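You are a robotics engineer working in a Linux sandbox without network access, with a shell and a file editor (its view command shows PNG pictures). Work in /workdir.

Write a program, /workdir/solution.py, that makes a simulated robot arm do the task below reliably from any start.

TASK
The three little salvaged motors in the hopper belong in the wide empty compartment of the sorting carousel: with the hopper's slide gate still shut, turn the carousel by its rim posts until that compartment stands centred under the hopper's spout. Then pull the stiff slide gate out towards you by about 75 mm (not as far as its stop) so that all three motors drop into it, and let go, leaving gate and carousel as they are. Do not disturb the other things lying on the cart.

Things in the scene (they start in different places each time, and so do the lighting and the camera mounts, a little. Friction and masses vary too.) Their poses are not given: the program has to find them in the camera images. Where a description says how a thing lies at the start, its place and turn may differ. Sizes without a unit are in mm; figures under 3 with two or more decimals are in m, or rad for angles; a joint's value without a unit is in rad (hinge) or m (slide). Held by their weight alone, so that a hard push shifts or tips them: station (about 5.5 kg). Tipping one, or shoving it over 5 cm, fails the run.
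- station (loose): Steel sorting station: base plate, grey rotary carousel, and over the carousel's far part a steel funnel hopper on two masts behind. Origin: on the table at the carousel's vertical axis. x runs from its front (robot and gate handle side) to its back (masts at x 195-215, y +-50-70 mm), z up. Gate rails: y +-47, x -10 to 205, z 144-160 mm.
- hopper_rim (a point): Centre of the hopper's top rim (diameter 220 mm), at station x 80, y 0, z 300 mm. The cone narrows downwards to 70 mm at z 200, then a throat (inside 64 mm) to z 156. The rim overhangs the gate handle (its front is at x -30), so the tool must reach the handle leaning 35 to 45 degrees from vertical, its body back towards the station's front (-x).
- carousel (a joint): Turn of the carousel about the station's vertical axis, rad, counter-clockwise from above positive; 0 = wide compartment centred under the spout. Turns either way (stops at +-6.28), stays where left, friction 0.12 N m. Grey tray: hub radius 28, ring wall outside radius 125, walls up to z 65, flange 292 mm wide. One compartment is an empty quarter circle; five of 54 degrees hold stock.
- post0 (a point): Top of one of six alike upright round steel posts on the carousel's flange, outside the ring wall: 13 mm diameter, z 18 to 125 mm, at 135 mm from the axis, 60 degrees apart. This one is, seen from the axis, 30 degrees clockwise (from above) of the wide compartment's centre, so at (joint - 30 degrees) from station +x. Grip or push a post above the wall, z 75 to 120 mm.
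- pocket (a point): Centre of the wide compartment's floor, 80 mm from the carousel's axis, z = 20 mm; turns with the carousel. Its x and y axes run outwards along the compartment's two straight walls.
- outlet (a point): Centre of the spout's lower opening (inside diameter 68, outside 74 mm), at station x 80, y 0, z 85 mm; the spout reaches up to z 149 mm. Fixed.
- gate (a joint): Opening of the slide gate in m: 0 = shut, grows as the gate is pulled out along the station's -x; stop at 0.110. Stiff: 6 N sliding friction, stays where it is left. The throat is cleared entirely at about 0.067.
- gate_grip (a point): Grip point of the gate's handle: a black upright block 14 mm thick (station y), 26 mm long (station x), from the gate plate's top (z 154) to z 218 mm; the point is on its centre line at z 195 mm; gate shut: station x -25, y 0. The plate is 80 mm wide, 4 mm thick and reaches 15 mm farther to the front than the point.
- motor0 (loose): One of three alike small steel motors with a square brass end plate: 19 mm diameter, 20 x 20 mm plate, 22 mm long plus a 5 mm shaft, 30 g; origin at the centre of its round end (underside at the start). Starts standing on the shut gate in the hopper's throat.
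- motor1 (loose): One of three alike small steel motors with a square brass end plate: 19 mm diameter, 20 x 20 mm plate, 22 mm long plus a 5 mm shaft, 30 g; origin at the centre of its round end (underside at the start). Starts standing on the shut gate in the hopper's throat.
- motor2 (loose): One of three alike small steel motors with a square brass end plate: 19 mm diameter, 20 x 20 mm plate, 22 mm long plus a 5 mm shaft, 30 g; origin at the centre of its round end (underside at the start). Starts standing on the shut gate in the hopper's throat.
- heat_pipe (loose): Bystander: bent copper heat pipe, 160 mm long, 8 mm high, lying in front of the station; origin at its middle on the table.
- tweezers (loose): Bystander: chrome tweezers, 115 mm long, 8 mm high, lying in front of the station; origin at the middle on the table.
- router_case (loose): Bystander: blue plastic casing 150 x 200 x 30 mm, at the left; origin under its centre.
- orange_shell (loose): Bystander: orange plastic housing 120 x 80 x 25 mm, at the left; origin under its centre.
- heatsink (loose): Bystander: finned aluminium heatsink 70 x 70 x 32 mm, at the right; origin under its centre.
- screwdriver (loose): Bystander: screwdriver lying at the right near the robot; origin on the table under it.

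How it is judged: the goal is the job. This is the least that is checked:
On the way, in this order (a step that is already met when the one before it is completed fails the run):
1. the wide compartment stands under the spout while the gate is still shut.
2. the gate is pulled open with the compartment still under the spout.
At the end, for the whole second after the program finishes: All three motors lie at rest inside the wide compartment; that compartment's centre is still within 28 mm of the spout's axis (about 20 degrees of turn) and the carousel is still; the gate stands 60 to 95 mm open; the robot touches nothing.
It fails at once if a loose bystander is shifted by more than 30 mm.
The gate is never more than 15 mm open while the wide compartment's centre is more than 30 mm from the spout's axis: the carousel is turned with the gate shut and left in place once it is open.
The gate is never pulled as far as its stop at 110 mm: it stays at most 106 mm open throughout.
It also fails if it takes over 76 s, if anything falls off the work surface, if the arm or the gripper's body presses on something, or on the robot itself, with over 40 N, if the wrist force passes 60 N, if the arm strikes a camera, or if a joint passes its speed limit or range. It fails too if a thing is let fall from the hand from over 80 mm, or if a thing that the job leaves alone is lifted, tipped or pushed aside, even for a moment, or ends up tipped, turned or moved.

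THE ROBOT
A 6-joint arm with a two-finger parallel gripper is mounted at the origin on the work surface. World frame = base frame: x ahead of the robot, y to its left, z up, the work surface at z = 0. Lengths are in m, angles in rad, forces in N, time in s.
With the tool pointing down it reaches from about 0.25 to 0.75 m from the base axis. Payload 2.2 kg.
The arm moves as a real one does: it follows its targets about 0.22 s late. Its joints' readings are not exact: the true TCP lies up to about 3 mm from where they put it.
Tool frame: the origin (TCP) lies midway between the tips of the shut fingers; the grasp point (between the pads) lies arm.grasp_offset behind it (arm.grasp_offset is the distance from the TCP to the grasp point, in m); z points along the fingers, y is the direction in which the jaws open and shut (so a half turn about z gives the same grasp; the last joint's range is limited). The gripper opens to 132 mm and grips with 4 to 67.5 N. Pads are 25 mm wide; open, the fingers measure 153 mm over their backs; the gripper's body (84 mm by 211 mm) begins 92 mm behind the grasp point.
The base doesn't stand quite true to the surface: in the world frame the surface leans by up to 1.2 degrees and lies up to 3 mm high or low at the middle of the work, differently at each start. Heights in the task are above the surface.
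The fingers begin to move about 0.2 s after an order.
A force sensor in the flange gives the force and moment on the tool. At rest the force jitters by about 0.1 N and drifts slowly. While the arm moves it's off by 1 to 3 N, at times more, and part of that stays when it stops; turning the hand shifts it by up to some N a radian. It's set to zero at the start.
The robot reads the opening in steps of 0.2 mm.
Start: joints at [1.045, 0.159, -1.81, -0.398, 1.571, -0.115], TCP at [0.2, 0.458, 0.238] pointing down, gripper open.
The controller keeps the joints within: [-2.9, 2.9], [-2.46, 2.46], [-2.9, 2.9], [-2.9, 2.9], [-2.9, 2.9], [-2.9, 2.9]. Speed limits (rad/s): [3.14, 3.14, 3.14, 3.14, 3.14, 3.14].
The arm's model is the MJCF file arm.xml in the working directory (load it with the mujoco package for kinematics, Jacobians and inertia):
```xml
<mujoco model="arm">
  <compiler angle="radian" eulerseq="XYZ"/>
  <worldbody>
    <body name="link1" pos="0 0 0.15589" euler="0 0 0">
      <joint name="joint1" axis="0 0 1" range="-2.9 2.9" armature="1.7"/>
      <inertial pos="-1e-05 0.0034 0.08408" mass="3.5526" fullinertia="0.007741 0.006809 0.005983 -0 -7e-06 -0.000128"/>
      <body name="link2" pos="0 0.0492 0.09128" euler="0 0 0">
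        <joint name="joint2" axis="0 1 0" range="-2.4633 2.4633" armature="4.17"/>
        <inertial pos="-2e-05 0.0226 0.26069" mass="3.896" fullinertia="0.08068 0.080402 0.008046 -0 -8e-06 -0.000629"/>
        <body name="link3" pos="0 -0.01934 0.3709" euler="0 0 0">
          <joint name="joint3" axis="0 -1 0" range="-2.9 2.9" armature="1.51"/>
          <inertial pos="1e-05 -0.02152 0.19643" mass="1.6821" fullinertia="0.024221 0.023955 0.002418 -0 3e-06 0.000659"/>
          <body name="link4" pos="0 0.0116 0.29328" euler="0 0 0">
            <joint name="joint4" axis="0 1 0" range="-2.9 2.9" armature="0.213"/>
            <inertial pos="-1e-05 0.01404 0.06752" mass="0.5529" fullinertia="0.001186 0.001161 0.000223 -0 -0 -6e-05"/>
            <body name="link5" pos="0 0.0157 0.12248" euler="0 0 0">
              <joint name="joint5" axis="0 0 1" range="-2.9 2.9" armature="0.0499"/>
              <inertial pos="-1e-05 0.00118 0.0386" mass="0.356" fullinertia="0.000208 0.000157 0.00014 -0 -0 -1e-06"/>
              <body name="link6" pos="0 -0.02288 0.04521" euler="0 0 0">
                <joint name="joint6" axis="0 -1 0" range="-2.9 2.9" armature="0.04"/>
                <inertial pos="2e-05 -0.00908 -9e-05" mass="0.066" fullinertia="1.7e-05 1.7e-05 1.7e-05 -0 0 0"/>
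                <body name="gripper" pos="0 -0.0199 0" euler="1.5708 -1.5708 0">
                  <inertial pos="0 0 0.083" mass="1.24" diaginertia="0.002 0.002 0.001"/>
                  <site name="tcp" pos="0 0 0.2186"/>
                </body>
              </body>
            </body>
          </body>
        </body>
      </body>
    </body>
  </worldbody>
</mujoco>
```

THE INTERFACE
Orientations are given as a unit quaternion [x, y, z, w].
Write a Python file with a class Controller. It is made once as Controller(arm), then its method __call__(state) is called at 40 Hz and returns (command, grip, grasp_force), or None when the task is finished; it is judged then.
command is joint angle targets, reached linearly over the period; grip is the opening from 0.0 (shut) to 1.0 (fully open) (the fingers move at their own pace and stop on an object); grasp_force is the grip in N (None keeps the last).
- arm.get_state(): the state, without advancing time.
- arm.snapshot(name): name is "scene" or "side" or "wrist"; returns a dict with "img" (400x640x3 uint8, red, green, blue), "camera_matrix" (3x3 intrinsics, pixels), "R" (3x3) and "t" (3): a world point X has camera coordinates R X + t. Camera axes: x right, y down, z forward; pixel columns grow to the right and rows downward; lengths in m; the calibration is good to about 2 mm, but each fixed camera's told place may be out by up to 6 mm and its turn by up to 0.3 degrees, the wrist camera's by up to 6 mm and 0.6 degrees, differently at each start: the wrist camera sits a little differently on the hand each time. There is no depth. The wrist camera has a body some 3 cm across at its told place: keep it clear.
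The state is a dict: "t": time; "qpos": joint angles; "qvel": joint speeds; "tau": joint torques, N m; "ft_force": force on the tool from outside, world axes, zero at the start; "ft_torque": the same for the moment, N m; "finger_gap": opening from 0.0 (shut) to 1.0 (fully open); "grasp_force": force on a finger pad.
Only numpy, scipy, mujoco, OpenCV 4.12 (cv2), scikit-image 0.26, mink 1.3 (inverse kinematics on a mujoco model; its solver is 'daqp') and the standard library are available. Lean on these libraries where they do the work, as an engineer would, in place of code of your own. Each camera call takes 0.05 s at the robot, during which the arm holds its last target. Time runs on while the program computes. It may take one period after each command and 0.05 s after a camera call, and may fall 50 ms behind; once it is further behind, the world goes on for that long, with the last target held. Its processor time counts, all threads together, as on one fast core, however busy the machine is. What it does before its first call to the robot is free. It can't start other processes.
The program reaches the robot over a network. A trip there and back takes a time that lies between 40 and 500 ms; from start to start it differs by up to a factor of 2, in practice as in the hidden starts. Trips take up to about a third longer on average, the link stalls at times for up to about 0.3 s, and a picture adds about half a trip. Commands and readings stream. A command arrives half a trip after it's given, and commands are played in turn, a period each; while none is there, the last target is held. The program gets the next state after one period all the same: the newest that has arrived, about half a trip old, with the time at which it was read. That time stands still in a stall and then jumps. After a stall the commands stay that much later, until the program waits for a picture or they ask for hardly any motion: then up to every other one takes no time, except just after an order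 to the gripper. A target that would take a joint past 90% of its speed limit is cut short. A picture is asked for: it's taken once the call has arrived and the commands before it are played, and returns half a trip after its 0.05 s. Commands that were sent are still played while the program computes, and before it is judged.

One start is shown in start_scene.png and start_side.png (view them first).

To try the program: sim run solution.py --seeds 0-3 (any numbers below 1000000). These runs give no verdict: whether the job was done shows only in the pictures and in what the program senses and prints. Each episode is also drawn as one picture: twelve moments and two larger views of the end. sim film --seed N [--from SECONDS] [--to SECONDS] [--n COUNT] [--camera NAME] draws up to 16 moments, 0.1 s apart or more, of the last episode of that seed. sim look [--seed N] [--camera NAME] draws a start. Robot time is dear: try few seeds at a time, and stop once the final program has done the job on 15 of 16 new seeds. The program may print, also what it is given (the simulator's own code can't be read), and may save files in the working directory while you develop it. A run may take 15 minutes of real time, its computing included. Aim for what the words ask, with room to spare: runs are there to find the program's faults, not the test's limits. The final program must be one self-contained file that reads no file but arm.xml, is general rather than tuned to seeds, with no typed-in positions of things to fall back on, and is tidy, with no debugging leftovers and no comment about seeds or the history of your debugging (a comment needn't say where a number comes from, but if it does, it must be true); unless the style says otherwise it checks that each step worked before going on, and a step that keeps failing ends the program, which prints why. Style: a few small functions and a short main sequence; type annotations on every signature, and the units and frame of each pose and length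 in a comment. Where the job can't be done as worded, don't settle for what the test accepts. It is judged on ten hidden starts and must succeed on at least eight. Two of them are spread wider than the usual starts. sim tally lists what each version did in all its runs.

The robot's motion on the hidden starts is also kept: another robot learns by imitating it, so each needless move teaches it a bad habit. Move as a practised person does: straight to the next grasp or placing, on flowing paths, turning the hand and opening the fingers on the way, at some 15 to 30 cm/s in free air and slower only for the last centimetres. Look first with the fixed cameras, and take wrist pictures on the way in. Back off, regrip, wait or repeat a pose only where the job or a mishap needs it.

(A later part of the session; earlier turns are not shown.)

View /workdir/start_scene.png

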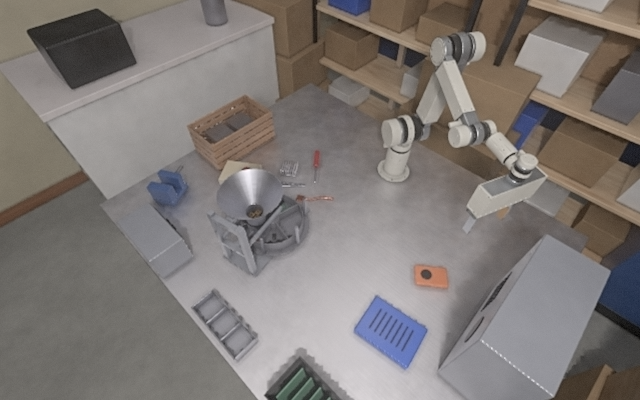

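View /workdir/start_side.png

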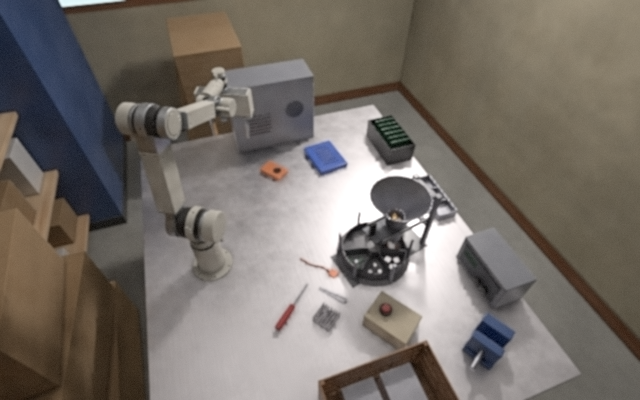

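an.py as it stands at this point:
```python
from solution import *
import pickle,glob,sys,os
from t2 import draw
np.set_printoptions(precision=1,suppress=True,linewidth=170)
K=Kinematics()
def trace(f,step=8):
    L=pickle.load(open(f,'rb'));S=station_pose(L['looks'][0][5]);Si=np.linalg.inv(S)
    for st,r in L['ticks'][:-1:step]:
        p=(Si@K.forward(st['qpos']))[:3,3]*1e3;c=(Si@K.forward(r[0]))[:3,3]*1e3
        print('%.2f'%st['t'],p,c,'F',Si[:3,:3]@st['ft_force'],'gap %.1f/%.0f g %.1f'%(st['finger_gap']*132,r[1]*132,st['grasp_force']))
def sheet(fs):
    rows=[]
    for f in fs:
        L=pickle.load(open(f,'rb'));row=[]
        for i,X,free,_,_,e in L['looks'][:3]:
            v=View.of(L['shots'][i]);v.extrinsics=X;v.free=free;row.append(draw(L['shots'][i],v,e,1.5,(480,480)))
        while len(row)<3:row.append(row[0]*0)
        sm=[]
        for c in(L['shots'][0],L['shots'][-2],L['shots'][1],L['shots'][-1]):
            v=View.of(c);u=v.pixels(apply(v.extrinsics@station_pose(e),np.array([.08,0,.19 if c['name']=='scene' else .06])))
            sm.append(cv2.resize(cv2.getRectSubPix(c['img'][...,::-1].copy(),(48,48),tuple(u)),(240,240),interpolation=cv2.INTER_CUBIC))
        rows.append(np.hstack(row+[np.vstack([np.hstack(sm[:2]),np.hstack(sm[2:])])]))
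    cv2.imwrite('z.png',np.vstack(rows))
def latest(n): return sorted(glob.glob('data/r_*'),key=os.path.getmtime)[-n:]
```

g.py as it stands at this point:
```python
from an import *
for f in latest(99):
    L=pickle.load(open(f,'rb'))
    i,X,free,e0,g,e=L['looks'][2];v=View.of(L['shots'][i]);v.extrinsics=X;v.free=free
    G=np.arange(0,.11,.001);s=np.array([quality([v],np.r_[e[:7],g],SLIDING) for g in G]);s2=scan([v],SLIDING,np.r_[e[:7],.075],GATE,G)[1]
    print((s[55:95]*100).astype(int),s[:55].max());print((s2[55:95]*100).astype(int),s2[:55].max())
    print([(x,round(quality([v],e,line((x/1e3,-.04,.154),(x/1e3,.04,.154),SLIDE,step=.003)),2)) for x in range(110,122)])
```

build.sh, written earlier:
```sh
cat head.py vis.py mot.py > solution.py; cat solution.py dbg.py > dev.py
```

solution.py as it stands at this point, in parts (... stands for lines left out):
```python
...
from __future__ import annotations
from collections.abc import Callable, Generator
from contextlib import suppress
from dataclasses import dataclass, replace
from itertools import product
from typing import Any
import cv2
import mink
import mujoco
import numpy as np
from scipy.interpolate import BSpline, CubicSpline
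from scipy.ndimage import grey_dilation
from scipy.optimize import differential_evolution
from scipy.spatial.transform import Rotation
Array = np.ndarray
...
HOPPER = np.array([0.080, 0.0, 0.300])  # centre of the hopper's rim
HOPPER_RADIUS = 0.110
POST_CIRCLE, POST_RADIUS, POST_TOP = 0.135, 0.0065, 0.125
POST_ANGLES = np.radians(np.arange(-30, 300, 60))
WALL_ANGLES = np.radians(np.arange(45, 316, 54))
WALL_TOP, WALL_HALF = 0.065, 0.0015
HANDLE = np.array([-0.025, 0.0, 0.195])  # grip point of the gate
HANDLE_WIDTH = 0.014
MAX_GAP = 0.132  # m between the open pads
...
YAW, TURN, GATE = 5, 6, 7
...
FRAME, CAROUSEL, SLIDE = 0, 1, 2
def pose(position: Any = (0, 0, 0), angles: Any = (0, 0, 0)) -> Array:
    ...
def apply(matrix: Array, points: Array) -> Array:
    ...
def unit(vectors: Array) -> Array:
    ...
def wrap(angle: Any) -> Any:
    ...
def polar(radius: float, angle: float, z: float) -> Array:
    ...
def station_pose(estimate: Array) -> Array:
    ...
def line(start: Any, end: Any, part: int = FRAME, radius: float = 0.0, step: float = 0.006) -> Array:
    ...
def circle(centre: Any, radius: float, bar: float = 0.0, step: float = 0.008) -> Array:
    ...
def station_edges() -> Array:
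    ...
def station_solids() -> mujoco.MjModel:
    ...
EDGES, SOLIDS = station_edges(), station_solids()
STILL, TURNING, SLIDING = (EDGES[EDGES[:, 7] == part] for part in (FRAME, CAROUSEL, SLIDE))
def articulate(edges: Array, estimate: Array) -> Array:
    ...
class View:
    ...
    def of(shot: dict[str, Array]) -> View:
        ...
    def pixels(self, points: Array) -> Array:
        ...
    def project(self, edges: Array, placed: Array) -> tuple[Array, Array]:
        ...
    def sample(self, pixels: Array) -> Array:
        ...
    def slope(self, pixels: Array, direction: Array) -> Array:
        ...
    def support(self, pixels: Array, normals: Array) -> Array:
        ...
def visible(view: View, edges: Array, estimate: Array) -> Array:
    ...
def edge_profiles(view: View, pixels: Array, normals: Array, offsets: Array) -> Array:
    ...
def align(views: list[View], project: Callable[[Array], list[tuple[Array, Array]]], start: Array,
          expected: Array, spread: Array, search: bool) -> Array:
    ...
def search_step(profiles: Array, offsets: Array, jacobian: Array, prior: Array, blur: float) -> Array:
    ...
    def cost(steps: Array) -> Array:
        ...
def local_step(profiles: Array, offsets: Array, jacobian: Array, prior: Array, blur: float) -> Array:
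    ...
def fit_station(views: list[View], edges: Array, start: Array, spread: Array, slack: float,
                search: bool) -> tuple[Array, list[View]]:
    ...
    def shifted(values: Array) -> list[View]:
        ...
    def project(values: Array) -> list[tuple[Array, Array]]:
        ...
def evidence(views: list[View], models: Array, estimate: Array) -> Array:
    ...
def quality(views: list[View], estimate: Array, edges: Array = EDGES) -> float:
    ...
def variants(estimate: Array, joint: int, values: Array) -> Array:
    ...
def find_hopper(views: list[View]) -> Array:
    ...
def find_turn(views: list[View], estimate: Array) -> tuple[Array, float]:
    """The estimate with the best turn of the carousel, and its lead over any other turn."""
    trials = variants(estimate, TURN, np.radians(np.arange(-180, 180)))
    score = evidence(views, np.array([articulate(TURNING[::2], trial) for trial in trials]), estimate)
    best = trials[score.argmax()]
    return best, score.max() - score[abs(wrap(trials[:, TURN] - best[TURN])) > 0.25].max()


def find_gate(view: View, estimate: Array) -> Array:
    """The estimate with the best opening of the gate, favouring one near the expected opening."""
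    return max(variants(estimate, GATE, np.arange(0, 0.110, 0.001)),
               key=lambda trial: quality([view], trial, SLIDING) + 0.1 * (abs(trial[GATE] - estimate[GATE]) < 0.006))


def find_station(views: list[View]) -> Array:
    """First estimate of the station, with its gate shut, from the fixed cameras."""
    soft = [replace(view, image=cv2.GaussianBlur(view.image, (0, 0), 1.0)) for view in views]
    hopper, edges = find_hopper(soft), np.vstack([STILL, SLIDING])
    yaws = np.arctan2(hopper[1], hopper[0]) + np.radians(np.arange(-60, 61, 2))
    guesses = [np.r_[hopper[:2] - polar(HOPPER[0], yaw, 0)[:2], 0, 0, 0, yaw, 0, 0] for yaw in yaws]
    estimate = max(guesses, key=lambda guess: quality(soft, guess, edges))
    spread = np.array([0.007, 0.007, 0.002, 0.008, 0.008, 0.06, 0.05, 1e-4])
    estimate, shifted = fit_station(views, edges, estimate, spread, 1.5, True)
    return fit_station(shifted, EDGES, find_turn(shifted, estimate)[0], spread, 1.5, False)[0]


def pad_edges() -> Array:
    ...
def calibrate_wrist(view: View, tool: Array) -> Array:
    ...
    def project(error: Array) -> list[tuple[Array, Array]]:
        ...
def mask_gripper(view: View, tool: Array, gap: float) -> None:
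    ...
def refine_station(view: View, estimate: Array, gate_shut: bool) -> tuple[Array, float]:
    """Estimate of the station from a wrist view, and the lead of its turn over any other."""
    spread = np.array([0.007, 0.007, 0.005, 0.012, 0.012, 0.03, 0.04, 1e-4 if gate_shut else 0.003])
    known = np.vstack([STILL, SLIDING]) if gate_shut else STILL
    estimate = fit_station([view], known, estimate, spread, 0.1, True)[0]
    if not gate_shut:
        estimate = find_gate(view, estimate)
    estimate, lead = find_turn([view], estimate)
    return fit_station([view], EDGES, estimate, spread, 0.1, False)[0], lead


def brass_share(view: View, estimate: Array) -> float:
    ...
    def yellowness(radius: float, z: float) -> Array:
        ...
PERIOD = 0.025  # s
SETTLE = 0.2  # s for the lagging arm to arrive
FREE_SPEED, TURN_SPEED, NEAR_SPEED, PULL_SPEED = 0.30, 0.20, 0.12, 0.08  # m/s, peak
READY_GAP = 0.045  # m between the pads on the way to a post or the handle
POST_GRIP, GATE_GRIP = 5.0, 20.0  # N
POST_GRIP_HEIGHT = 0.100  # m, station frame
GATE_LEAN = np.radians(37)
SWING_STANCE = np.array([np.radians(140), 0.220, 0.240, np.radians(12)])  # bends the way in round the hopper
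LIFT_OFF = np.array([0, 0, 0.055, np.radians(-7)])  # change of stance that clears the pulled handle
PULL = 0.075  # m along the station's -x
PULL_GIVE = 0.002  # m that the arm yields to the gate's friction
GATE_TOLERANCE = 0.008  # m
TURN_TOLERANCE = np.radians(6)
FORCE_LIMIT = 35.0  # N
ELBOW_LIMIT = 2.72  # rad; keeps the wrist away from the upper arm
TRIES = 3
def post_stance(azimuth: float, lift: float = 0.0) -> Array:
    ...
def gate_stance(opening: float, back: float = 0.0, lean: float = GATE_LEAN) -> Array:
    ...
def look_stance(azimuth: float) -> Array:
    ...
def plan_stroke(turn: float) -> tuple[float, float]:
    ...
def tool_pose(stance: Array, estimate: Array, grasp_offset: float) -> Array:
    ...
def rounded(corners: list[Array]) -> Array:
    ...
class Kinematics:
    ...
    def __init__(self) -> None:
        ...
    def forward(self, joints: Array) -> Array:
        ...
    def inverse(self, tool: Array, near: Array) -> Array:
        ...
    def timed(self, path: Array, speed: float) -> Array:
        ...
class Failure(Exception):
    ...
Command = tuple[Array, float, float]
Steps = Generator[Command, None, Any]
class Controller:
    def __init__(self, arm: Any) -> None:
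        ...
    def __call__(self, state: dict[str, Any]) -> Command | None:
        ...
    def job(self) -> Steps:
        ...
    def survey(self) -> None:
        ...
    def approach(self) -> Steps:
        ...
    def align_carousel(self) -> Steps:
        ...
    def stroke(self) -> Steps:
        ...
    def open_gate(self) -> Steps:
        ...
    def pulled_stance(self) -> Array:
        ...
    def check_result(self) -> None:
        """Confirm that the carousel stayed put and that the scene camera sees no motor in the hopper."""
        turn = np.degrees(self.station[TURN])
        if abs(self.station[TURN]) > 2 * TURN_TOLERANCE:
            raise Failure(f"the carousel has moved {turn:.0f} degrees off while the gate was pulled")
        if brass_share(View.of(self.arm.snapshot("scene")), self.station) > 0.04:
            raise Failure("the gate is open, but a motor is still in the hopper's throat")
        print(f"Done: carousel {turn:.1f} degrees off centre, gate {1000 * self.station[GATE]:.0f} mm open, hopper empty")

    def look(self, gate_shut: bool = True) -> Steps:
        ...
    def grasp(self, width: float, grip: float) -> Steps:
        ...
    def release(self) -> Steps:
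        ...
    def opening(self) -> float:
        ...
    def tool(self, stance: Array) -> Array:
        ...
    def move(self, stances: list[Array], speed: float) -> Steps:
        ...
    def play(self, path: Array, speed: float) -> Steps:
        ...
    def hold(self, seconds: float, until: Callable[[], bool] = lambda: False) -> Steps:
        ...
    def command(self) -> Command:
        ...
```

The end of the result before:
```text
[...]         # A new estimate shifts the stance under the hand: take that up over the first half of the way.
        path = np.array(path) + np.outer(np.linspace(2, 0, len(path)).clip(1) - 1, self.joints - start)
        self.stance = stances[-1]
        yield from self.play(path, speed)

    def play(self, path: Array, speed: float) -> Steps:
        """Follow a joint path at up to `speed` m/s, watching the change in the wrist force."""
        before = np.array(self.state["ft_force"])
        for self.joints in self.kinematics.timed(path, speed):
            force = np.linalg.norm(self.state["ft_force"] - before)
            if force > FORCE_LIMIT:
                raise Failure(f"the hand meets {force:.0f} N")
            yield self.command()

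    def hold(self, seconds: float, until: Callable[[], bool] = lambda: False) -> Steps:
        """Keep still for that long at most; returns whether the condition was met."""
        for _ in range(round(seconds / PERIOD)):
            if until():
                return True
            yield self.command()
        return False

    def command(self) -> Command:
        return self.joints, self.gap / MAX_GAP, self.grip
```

```bash
cd /workdir; cat solution.py dbg.py > fault.py; cat >> fault.py <<'E'

_B=Controller
class Controller(_B):
    def job(s):
        s.survey()
        yield from s.approach()
        yield from s.align_carousel()
        g=0
        for g1 in (.022,.045,.06):
            yield from s.move([gate_stance(g)],NEAR_SPEED)
            yield from s.grasp(HANDLE_WIDTH,GATE_GRIP)
            yield from s.move([gate_stance(g1+.002)],PULL_SPEED);g=g1
            yield from s.release()
            yield from s.move([gate_stance(.077)+[0,0,.01,0],gate_stance(.077)+LIFT_OFF],TURN_SPEED)
            keep=s.station.copy();s.station[GATE]=.075
            yield from s.look(False)
            s.station=keep
            yield from s.move([gate_stance(g,back=.05)],TURN_SPEED)
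E
mkdir -p keep; cp data/r_0.527_0.105.pkl keep/a.pkl; sim run fault.py --seeds 7; mv data/r_0.527_0.105.pkl data/r_part.pkl; cp keep/a.pkl data/r_0.527_0.105.pkl
cat > g.py <<'E'
from an import *
G=np.arange(0,.11,.001)
CROSS=SLIDING[abs(SLIDING[:,3])<.5]
ims=[]
for f in latest(99):
    L=pickle.load(open(f,'rb'))
    for i,X,free,e0,g,e in L['looks'][1:]:
        v=View.of(L['shots'][i]);v.extrinsics=X;v.free=free
        e=fit_station([v],STILL,np.r_[e0[:7],.075],np.array([0.007, 0.007, 0.005, 0.012, 0.012, 0.03, 0.04,.003]),.1,True)[0]
        o=f[5:]+' yaw %.3f'%e[5]
        for E in(SLIDING,CROSS):
            s=np.array([quality([v],np.r_[e[:7],g],E) for g in G]);b=s.argmax();r=np.where(abs(G-G[b])>.004,s,0)
            o+='   | %3d %.2f, next %3d %.2f'%(b,s[b],r.argmax(),r.max())
        print(o)
        if 'part' in f and not g: ims.append(draw(L['shots'][i],v,np.r_[e[:7],G[b]],2.2,(640,700)))
cv2.imwrite('z.png',np.hstack(ims))
E
python g.py
```

View /workdir/z.png

```text
seed 7: ran (26.03 s, 1.77 s of it while the program computed)
  peaks (forces smoothed over 0.04 s; joint_speed as a share of its limit): {'wrist_N': 11.19, 'joint_speed': 0.5}
  printed:
    survey q 0.39 [0.5274, 0.105, -0.0008, 0.0137, -0.0089, -0.1752, 0.82, -0.0] [-0.0009 -0.0014  0.0012]
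    look [0.5318, 0.1014, 0.0023, 0.0118, -0.0052, -0.1728, 0.803, 0.0] lead 0.088 ev 0.606 cpu 0.17
    look [0.5305, 0.1034, 0.0035, 0.016, 0.0028, -0.1675, 0.0162, 0.0001] lead 0.208 ev 0.634 cpu 0.15
    look [0.5302, 0.102, 0.0033, 0.0153, 0.0064, -0.1668, 0.0193, 0.0211] lead 0.123 ev 0.616 cpu 0.25
    look [0.5302, 0.1019, 0.003, 0.0142, 0.004, -0.1658, 0.018, 0.0412] lead 0.164 ev 0.614 cpu 0.24
    look [0.5302, 0.1019, 0.003, 0.0144, 0.004, -0.1656, 0.018, 0.0535] lead 0.141 ev 0.627 cpu 0.24
    brass [0.449] min q3 -2.60
seed 7 drawn, picture: /workdir/pics/film_15_7.png
1 run
r_0.551_0.175.pkl yaw 0.258   |   2 0.55, next  65 0.30   |   2 0.57, next  65 0.34
r_0.551_0.175.pkl yaw 0.256   |  73 0.42, next  83 0.26   |  73 0.40, next  83 0.25
r_0.532_0.026.pkl yaw -0.298   |   1 0.53, next  65 0.28   |   1 0.55, next  65 0.30
r_0.532_0.026.pkl yaw -0.297   |  71 0.38, next  47 0.17   |  71 0.39, next  47 0.16
r_0.531_0.180.pkl yaw -0.156   |   3 0.49, next  53 0.33   |   3 0.48, next  48 0.41
r_0.531_0.180.pkl yaw -0.151   |  74 0.44, next  82 0.18   |  74 0.45, next  82 0.16
r_0.624_-0.032.pkl yaw -0.266   |   2 0.61, next  45 0.28   |   2 0.59, next  46 0.39
r_0.624_-0.032.pkl yaw -0.260   |  74 0.51, next  49 0.19   |  74 0.50, next  49 0.21
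r_0.567_-0.038.pkl yaw -0.287   |   2 0.43, next  65 0.18   |   2 0.44, next  64 0.18
r_0.567_-0.038.pkl yaw -0.264   |  73 0.39, next  66 0.16   |  73 0.40, next  66 0.15
r_0.568_-0.069.pkl yaw 0.008   |   1 0.26, next  61 0.22   |   1 0.27, next  61 0.22
r_0.568_-0.069.pkl yaw 0.033   |  75 0.40, next  94 0.28   |  75 0.37, next  94 0.29
r_0.551_-0.094.pkl yaw -0.109   |   2 0.49, next  65 0.37   |   2 0.50, next  65 0.40
r_0.551_-0.094.pkl yaw -0.093   |  75 0.45, next  86 0.21   |  74 0.43, next  86 0.19
r_part.pkl yaw -0.189   |   1 0.43, next  54 0.15   |   1 0.40, next  54 0.15
r_part.pkl yaw -0.175   |  22 0.35, next  17 0.24   |  22 0.30, next  17 0.18
r_part.pkl yaw -0.173   |  42 0.46, next  38 0.26   |  42 0.43, next  38 0.22
r_part.pkl yaw -0.173   |  54 0.45, next  41 0.20   |  54 0.42, next  89 0.17
r_0.527_0.105.pkl yaw -0.189   |   1 0.43, next  54 0.15   |   1 0.40, next  54 0.15
r_0.527_0.105.pkl yaw -0.170   |  74 0.43, next  89 0.11   |  74 0.45, next  89 0.12
```

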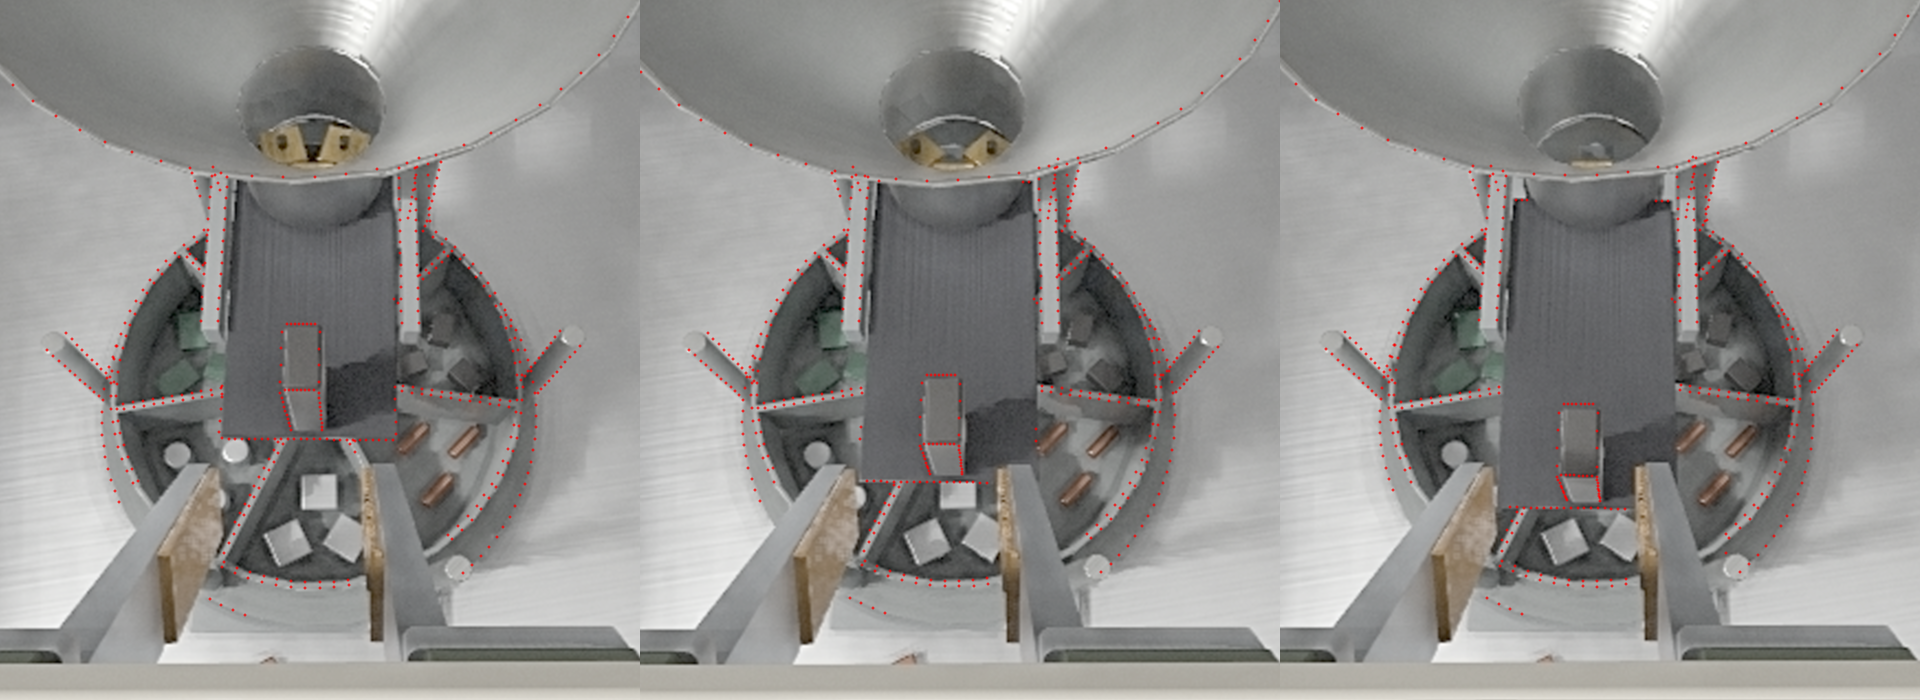

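```bash
cd /workdir; python - <<'E'
s=open('vis.py').read()
def rep(a,b):
    global s
    assert a in s,a
    s=s.replace(a,b)
def between(a,b,new):
    global s
    i=s.index(a);j=s.index(b,i) if b else len(s);s=s[:i]+new+s[j:]
between("def find_gate","def find_station",'''def find_gate(view: View, estimate: Array) -> Array:
    """The estimate with the best opening of the gate."""
    return max(variants(estimate, GATE, np.arange(0, 0.110, 0.001)), key=lambda trial: quality([view], trial, SLIDING))


''')
between("    spread = np.array([0.007, 0.007, 0.005","    estimate, lead = find_turn([view]",'''    if gate_shut:
        spread = np.array([0.007, 0.007, 0.005, 0.012, 0.012, 0.03, 0.04, 1e-4])
        estimate = fit_station([view], np.vstack([STILL, SLIDING]), estimate, spread, 0.1, True)[0]
    else:  # only the gate should have moved since the last look
        spread = np.array([0.004, 0.004, 0.005, 0.012, 0.012, 0.008, 0.02, 0.003])
        estimate = find_gate(view, fit_station([view], np.vstack([STILL, TURNING]), estimate, spread, 0.1, True)[0])
''')
open('vis.py','w').write(s)
s=open('mot.py').read()
rep('''        turn = np.degrees(self.station[TURN])
''','''        turn, opening = np.degrees(self.station[TURN]), 1000 * self.station[GATE]  # degrees, mm
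''');rep("centre, gate {1000 * self.station[GATE]:.0f}","centre, gate {opening:.0f}")
open('mot.py','w').write(s)
s=open('g.py').read()
rep("STILL,np.r_[e0[:7],.075],np.array([0.007, 0.007, 0.005, 0.012, 0.012, 0.03, 0.04,.003])","np.vstack([STILL,TURNING]),np.r_[e0[:6],e[6],.075],np.array([0.004, 0.004, 0.005, 0.012, 0.012, 0.008, 0.02,.003])")
open('g.py','w').write(s)
E
sh build.sh; python g.py; awk 'length>120' solution.py
cat solution.py > fault.py; cat >> fault.py <<'E'

_rs=refine_station
def refine_station(v,e,g):
    e,l=_rs(v,e,g);print('look',e.round(3).tolist(),round(l,2));return e,l
_B=Controller
class Controller(_B):
    short=True
    def move(s,st,speed):
        if speed==PULL_SPEED and s.short: s.short=False;st=[gate_stance(.045)]
        elif speed==TURN_SPEED and len(st)==1 and s.stance[1]<.08: st=[s.stance+LIFT_OFF]
        yield from super().move(st,speed)
E
sim run fault.py --seeds 7
```

```text
r_0.551_0.175.pkl yaw 0.257   |   1 0.57, next  65 0.30   |   1 0.57, next  65 0.34
r_0.551_0.175.pkl yaw 0.256   |  73 0.37, next  83 0.26   |  73 0.35, next  83 0.25
r_0.532_0.026.pkl yaw -0.298   |   1 0.54, next  65 0.27   |   1 0.56, next  65 0.29
r_0.532_0.026.pkl yaw -0.295   |  71 0.42, next  47 0.18   |  71 0.44, next  47 0.17
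r_0.531_0.180.pkl yaw -0.152   |   2 0.56, next  52 0.34   |   2 0.56, next  47 0.42
r_0.531_0.180.pkl yaw -0.149   |  74 0.54, next  82 0.19   |  74 0.54, next  62 0.19
r_0.624_-0.032.pkl yaw -0.264   |   2 0.62, next  45 0.29   |   2 0.60, next  45 0.40
r_0.624_-0.032.pkl yaw -0.260   |  74 0.51, next  49 0.20   |  74 0.51, next  49 0.22
r_0.567_-0.038.pkl yaw -0.260   |   1 0.63, next  64 0.20   |   1 0.64, next  63 0.23
r_0.567_-0.038.pkl yaw -0.257   |  73 0.46, next  47 0.19   |  73 0.46, next  47 0.18
r_0.568_-0.069.pkl yaw 0.035   |   2 0.51, next  61 0.31   |   2 0.52, next  61 0.32
r_0.568_-0.069.pkl yaw 0.041   |  75 0.40, next  93 0.25   |  75 0.37, next  94 0.26
r_0.551_-0.094.pkl yaw -0.091   |   1 0.64, next  64 0.35   |   1 0.66, next  64 0.39
r_0.551_-0.094.pkl yaw -0.082   |  75 0.51, next  86 0.19   |  75 0.53, next  86 0.19
r_part.pkl yaw -0.174   |   2 0.58, next   7 0.15   |   2 0.56, next  53 0.17
r_part.pkl yaw -0.169   |  22 0.48, next  17 0.31   |  22 0.42, next  17 0.23
r_part.pkl yaw -0.170   |  42 0.48, next  38 0.28   |  42 0.48, next  38 0.24
r_part.pkl yaw -0.169   |  54 0.52, next  29 0.17   |  54 0.51, next  89 0.18
r_0.527_0.105.pkl yaw -0.174   |   2 0.58, next   7 0.15   |   2 0.56, next  53 0.17
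r_0.527_0.105.pkl yaw -0.170   |  73 0.48, next  48 0.14   |  73 0.48, next  48 0.16
seed 7: ran (19.77 s, 1.34 s of it while the program computed)
  peaks (forces smoothed over 0.04 s; joint_speed as a share of its limit): {'wrist_N': 12.17, 'joint_speed': 0.5}
  printed:
    look [0.532, 0.101, 0.002, 0.012, -0.005, -0.173, 0.803, 0.0] 0.09
    look [0.53, 0.103, 0.003, 0.016, 0.003, -0.168, 0.017, 0.0] 0.22
    look [0.53, 0.102, 0.003, 0.015, 0.002, -0.164, 0.017, 0.041] 0.22
    look [0.53, 0.102, 0.003, 0.013, 0.01, -0.163, 0.015, 0.076] 0.22
    Done: carousel 0.9 degrees off centre, gate 76 mm open, hopper empty
seed 7 drawn, picture: /workdir/pics/film_16_7.png
1 run
```

```bash
cd /workdir; sim run solution.py --seeds 100-107
```

```text
seed 100: ran (16.62 s, 1.21 s of it while the program computed)
  peaks (forces smoothed over 0.04 s; joint_speed as a share of its limit): {'wrist_N': 9.98, 'joint_speed': 0.51}
  printed:
    Done: carousel 1.3 degrees off centre, gate 73 mm open, hopper empty
seed 101: ran (17.47 s, 1.17 s of it while the program computed)
  peaks (forces smoothed over 0.04 s; joint_speed as a share of its limit): {'wrist_N': 9.19, 'joint_speed': 0.52}
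  printed:
    Done: carousel 1.2 degrees off centre, gate 74 mm open, hopper empty
seed 102: ran (16.29 s, 1.18 s of it while the program computed)
  peaks (forces smoothed over 0.04 s; joint_speed as a share of its limit): {'wrist_N': 9.51, 'joint_speed': 0.51}
  printed:
    Done: carousel 0.4 degrees off centre, gate 73 mm open, hopper empty
seed 103: ran (16.57 s, 1.12 s of it while the program computed)
  peaks (forces smoothed over 0.04 s; joint_speed as a share of its limit): {'wrist_N': 11.5, 'joint_speed': 0.52}
  printed:
    Done: carousel 0.7 degrees off centre, gate 74 mm open, hopper empty
seed 104: ran (16.81 s, 1.1 s of it while the program computed)
  peaks (forces smoothed over 0.04 s; joint_speed as a share of its limit): {'wrist_N': 9.94, 'joint_speed': 0.52}
  printed:
    Done: carousel 0.8 degrees off centre, gate 72 mm open, hopper empty
seed 105: ran (16.87 s, 1.12 s of it while the program computed)
  peaks (forces smoothed over 0.04 s; joint_speed as a share of its limit): {'wrist_N': 9.23, 'joint_speed': 0.51}
  printed:
    Done: carousel 1.2 degrees off centre, gate 73 mm open, hopper empty
seed 106: ran (16.21 s, 1.13 s of it while the program computed)
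  peaks (forces smoothed over 0.04 s; joint_speed as a share of its limit): {'wrist_N': 10.91, 'joint_speed': 0.52}
  printed:
    Done: carousel 0.9 degrees off centre, gate 73 mm open, hopper empty
seed 107: ran (16.04 s, 1.02 s of it while the program computed)
  peaks (forces smoothed over 0.04 s; joint_speed as a share of its limit): {'wrist_N': 9.65, 'joint_speed': 0.52}
  printed:
    Done: carousel -0.0 degrees off centre, gate 73 mm open, hopper empty
seed 100 drawn, picture: /workdir/pics/film_24_100.png
seed 101 drawn, picture: /workdir/pics/film_24_101.png
seed 102 drawn, picture: /workdir/pics/film_24_102.png
seed 103 drawn, picture: /workdir/pics/film_24_103.png
seed 104 drawn, picture: /workdir/pics/film_24_104.png
seed 105 drawn, picture: /workdir/pics/film_24_105.png
seed 106 drawn, picture: /workdir/pics/film_24_106.png
seed 107 drawn, picture: /workdir/pics/film_24_107.png
8 run
```

```bash
cd /workdir; sim run solution.py --seeds 108-115 | grep -v drawn; python -c "
import cv2,glob,numpy as np
I=[cv2.imread(glob.glob(f'pics/film_*_{s}.png')[0]) for s in range(100,116)]
W=[cv2.resize((255*(i[675:1050,110:490]/255)**.7).astype(np.uint8),(480,474)) for i in I]
cv2.imwrite('m.png',np.vstack([np.hstack(W[k:k+4]) for k in range(0,16,4)]))
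W=[cv2.resize(i[770:1070,750:1130],(480,380)) for i in I]
cv2.imwrite('z.png',np.vstack([np.hstack(W[k:k+4]) for k in range(0,16,4)]))"; sim tally
```

View /workdir/m.png

View /workdir/pics/film_24_101.png

```text
seed 108: ran (16.82 s, 1.09 s of it while the program computed)
  peaks (forces smoothed over 0.04 s; joint_speed as a share of its limit): {'wrist_N': 10.64, 'joint_speed': 0.51}
  printed:
    Done: carousel 0.1 degrees off centre, gate 74 mm open, hopper empty
seed 109: ran (17.12 s, 1.07 s of it while the program computed)
  peaks (forces smoothed over 0.04 s; joint_speed as a share of its limit): {'wrist_N': 10.07, 'joint_speed': 0.52}
  printed:
    Done: carousel 3.1 degrees off centre, gate 72 mm open, hopper empty
seed 110: ran (16.36 s, 1.13 s of it while the program computed)
  peaks (forces smoothed over 0.04 s; joint_speed as a share of its limit): {'wrist_N': 11.09, 'joint_speed': 0.51}
  printed:
    Done: carousel 0.4 degrees off centre, gate 75 mm open, hopper empty
seed 111: ran (16.28 s, 1.08 s of it while the program computed)
  peaks (forces smoothed over 0.04 s; joint_speed as a share of its limit): {'wrist_N': 11.37, 'joint_speed': 0.52}
  printed:
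    Done: carousel 0.8 degrees off centre, gate 75 mm open, hopper empty
seed 112: ran (16.87 s, 1.03 s of it while the program computed)
  peaks (forces smoothed over 0.04 s; joint_speed as a share of its limit): {'wrist_N': 11.53, 'joint_speed': 0.52}
  printed:
    Done: carousel 2.7 degrees off centre, gate 73 mm open, hopper empty
seed 113: ran (17.35 s, 1.07 s of it while the program computed)
  peaks (forces smoothed over 0.04 s; joint_speed as a share of its limit): {'wrist_N': 9.69, 'joint_speed': 0.51}
  printed:
    Done: carousel 0.1 degrees off centre, gate 73 mm open, hopper empty
seed 114: ran (16.97 s, 1.08 s of it while the program computed)
  peaks (forces smoothed over 0.04 s; joint_speed as a share of its limit): {'wrist_N': 11.37, 'joint_speed': 0.52}
  printed:
    Done: carousel 0.8 degrees off centre, gate 74 mm open, hopper empty
seed 115: ran (16.11 s, 0.99 s of it while the program computed)
  peaks (forces smoothed over 0.04 s; joint_speed as a share of its limit): {'wrist_N': 10.68, 'joint_speed': 0.52}
  printed:
    Done: carousel -0.8 degrees off centre, gate 75 mm open, hopper empty
8 run
version 1, probe0.py: 1 runs, on seeds 0; peak wrist force 0 N, highest fall 0 mm, largest shift of a thing to be left alone 0 mm
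version 2, probe1.py: 4 runs, on seeds 0-3; peak wrist force 1 N, highest fall 0 mm, largest shift of a thing to be left alone 0 mm
version 3, dev.py: 2 runs, on seeds 0-1; peak wrist force 12 N, highest fall 94 mm, largest shift of a thing to be left alone 0 mm
version 4, dev.py: 6 runs, on seeds 2-7; peak wrist force 11 N, highest fall 97 mm, largest shift of a thing to be left alone 0 mm
version 5, fault.py: 1 runs, on seeds 7; peak wrist force 11 N, highest fall 0 mm, largest shift of a thing to be left alone 0 mm
version 6, fault.py: 1 runs, on seeds 7; peak wrist force 11 N, highest fall 76 mm, largest shift of a thing to be left alone 0 mm
version 7, fault.py: 1 runs, on seeds 7; peak wrist force 12 N, highest fall 94 mm, largest shift of a thing to be left alone 0 mm
version 8, solution.py as it stands: 16 runs, on seeds 100-115; peak wrist force 12 N, highest fall 99 mm, largest shift of a thing to be left alone 0 mm
```

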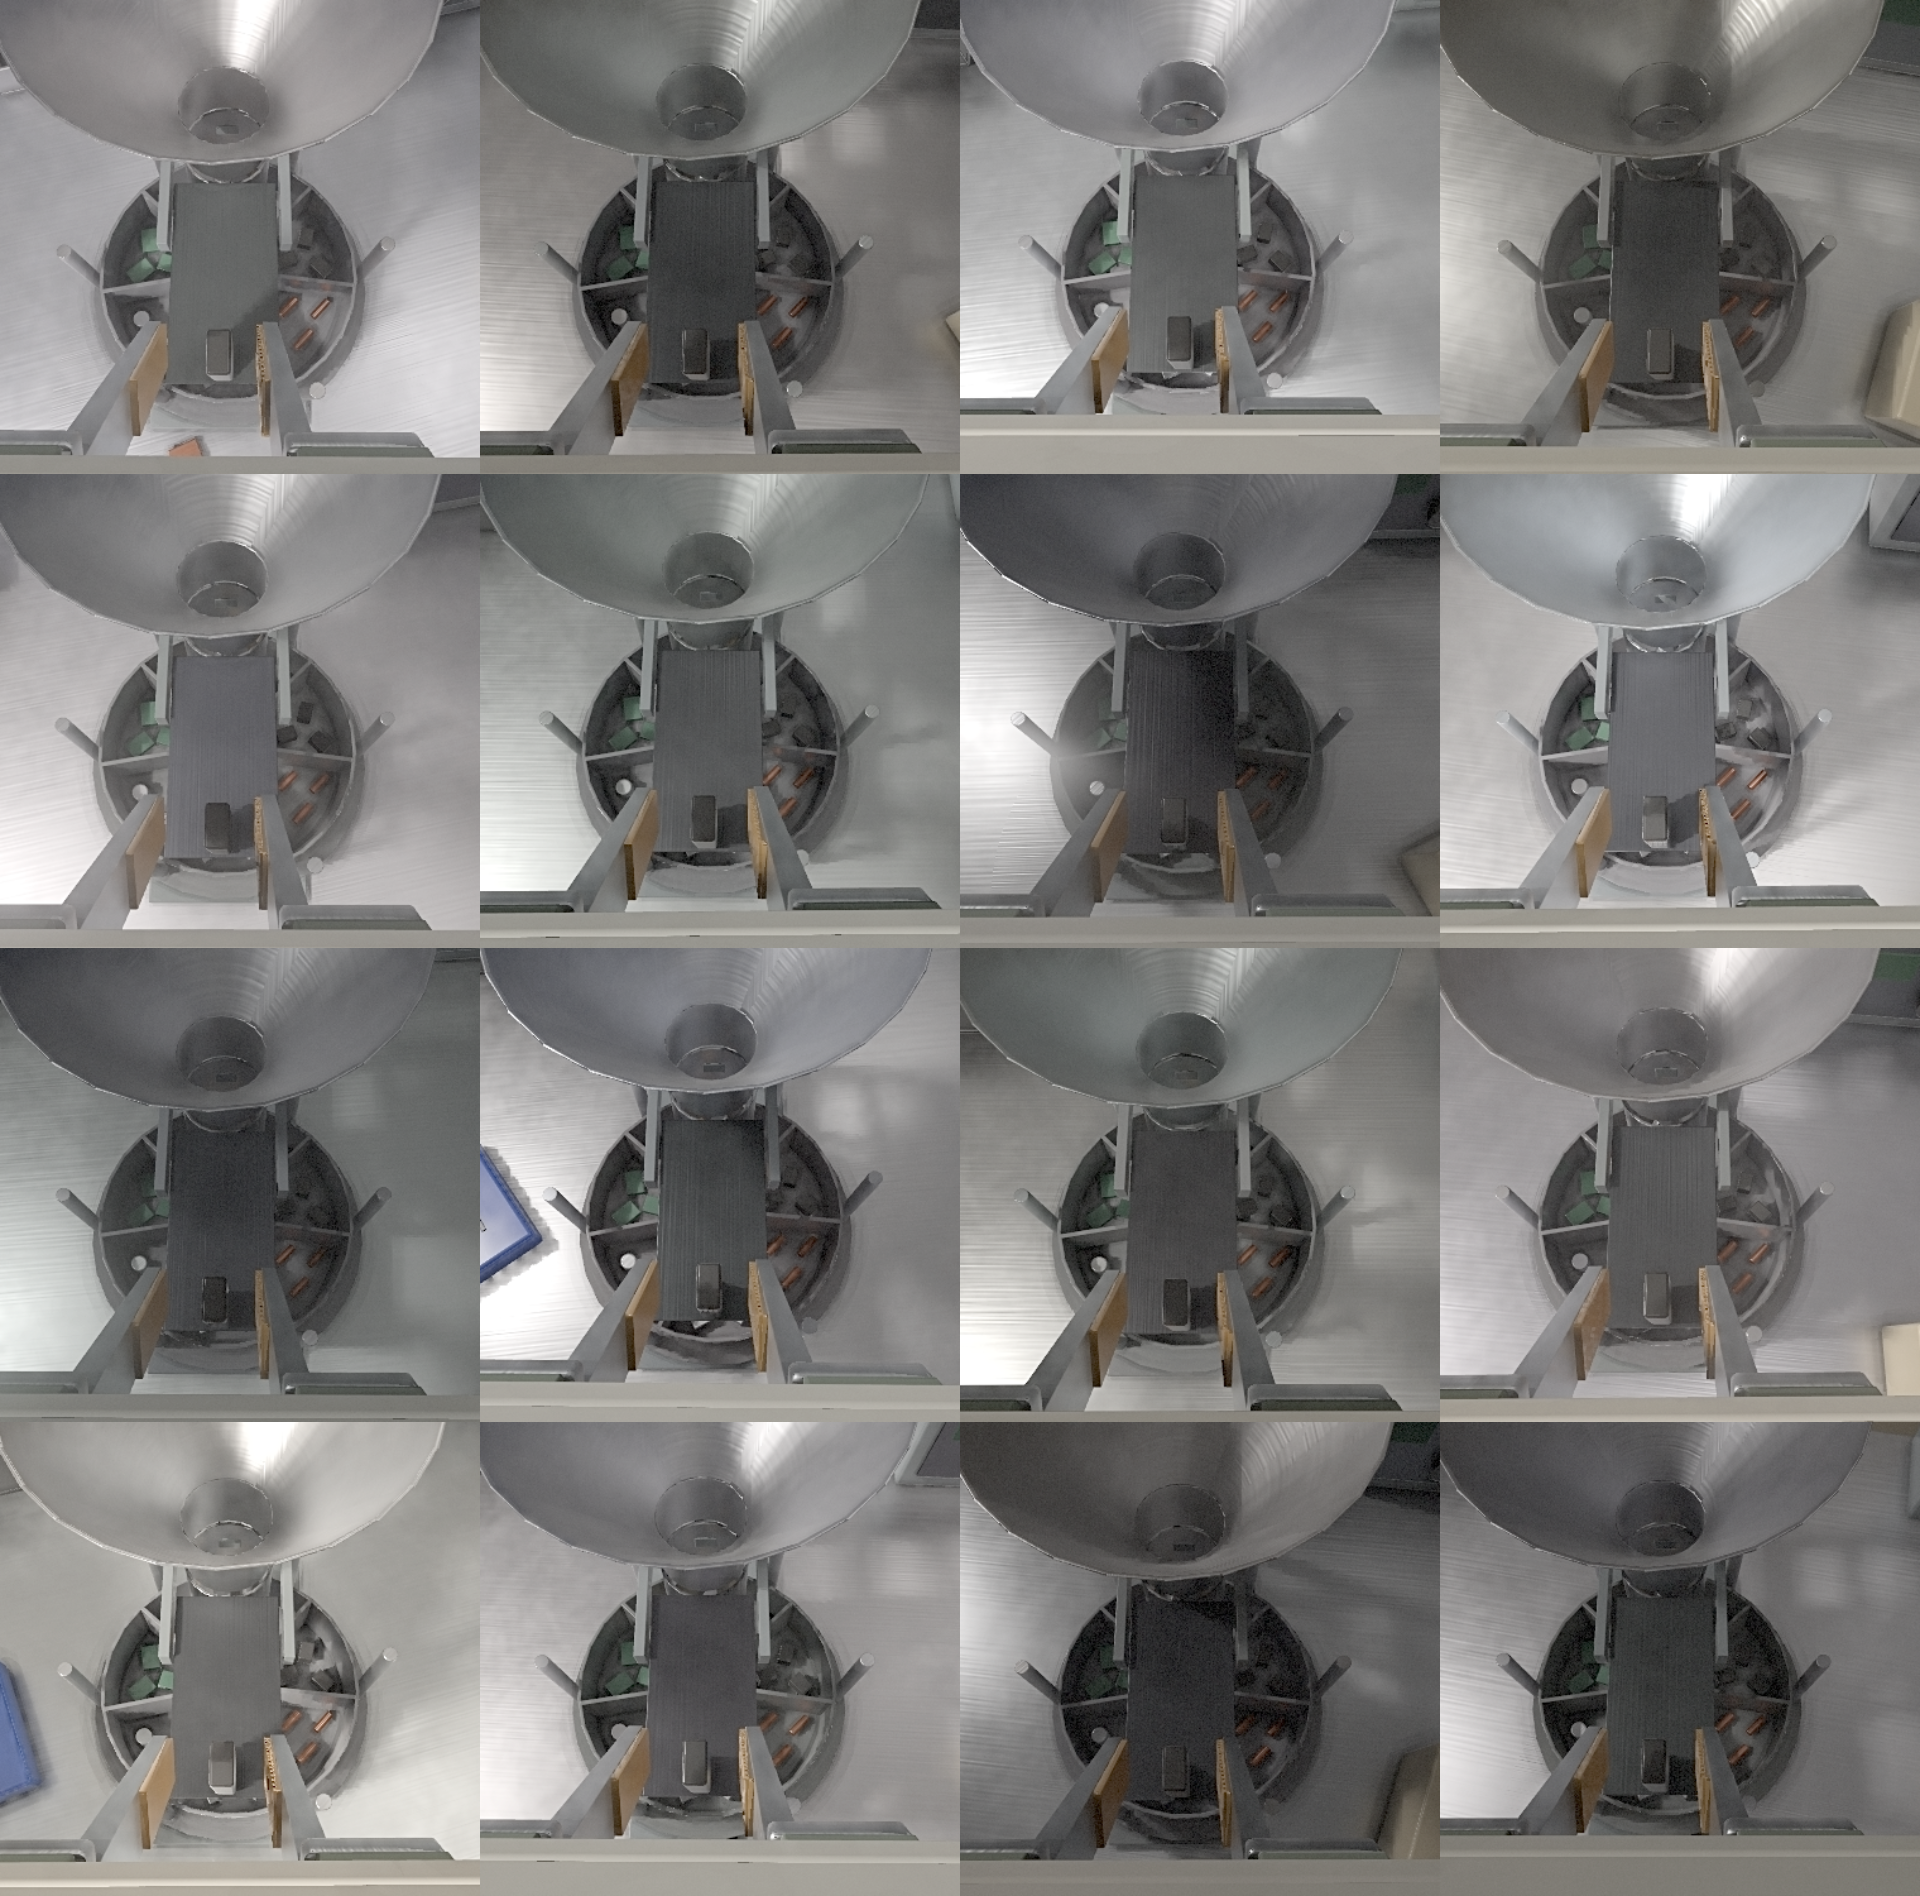

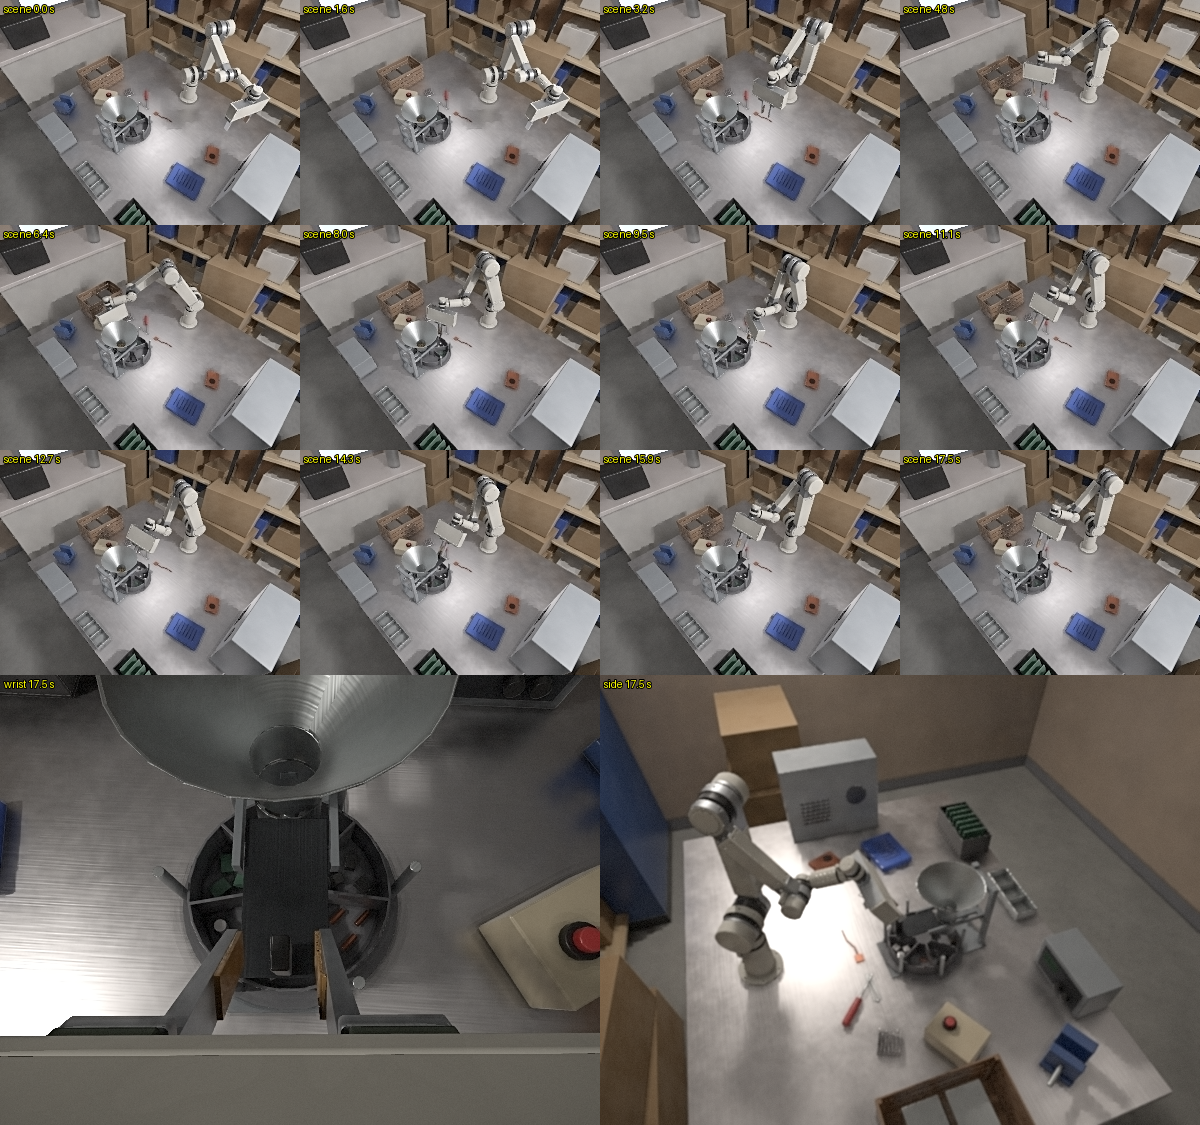

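```bash
cd /workdir; mkdir -p /tmp/scratch; for f in *; do case $f in solution.py|arm.xml|start_*.png|pics) ;; *) mv $f /tmp/scratch/;; esac; done; ls; sim tally | tail -1
```

```text
arm.xml
pics
solution.py
start_scene.png
start_side.png
version 8, solution.py as it stands: 16 runs, on seeds 100-115; peak wrist force 12 N, highest fall 99 mm, largest shift of a thing to be left alone 0 mm
```

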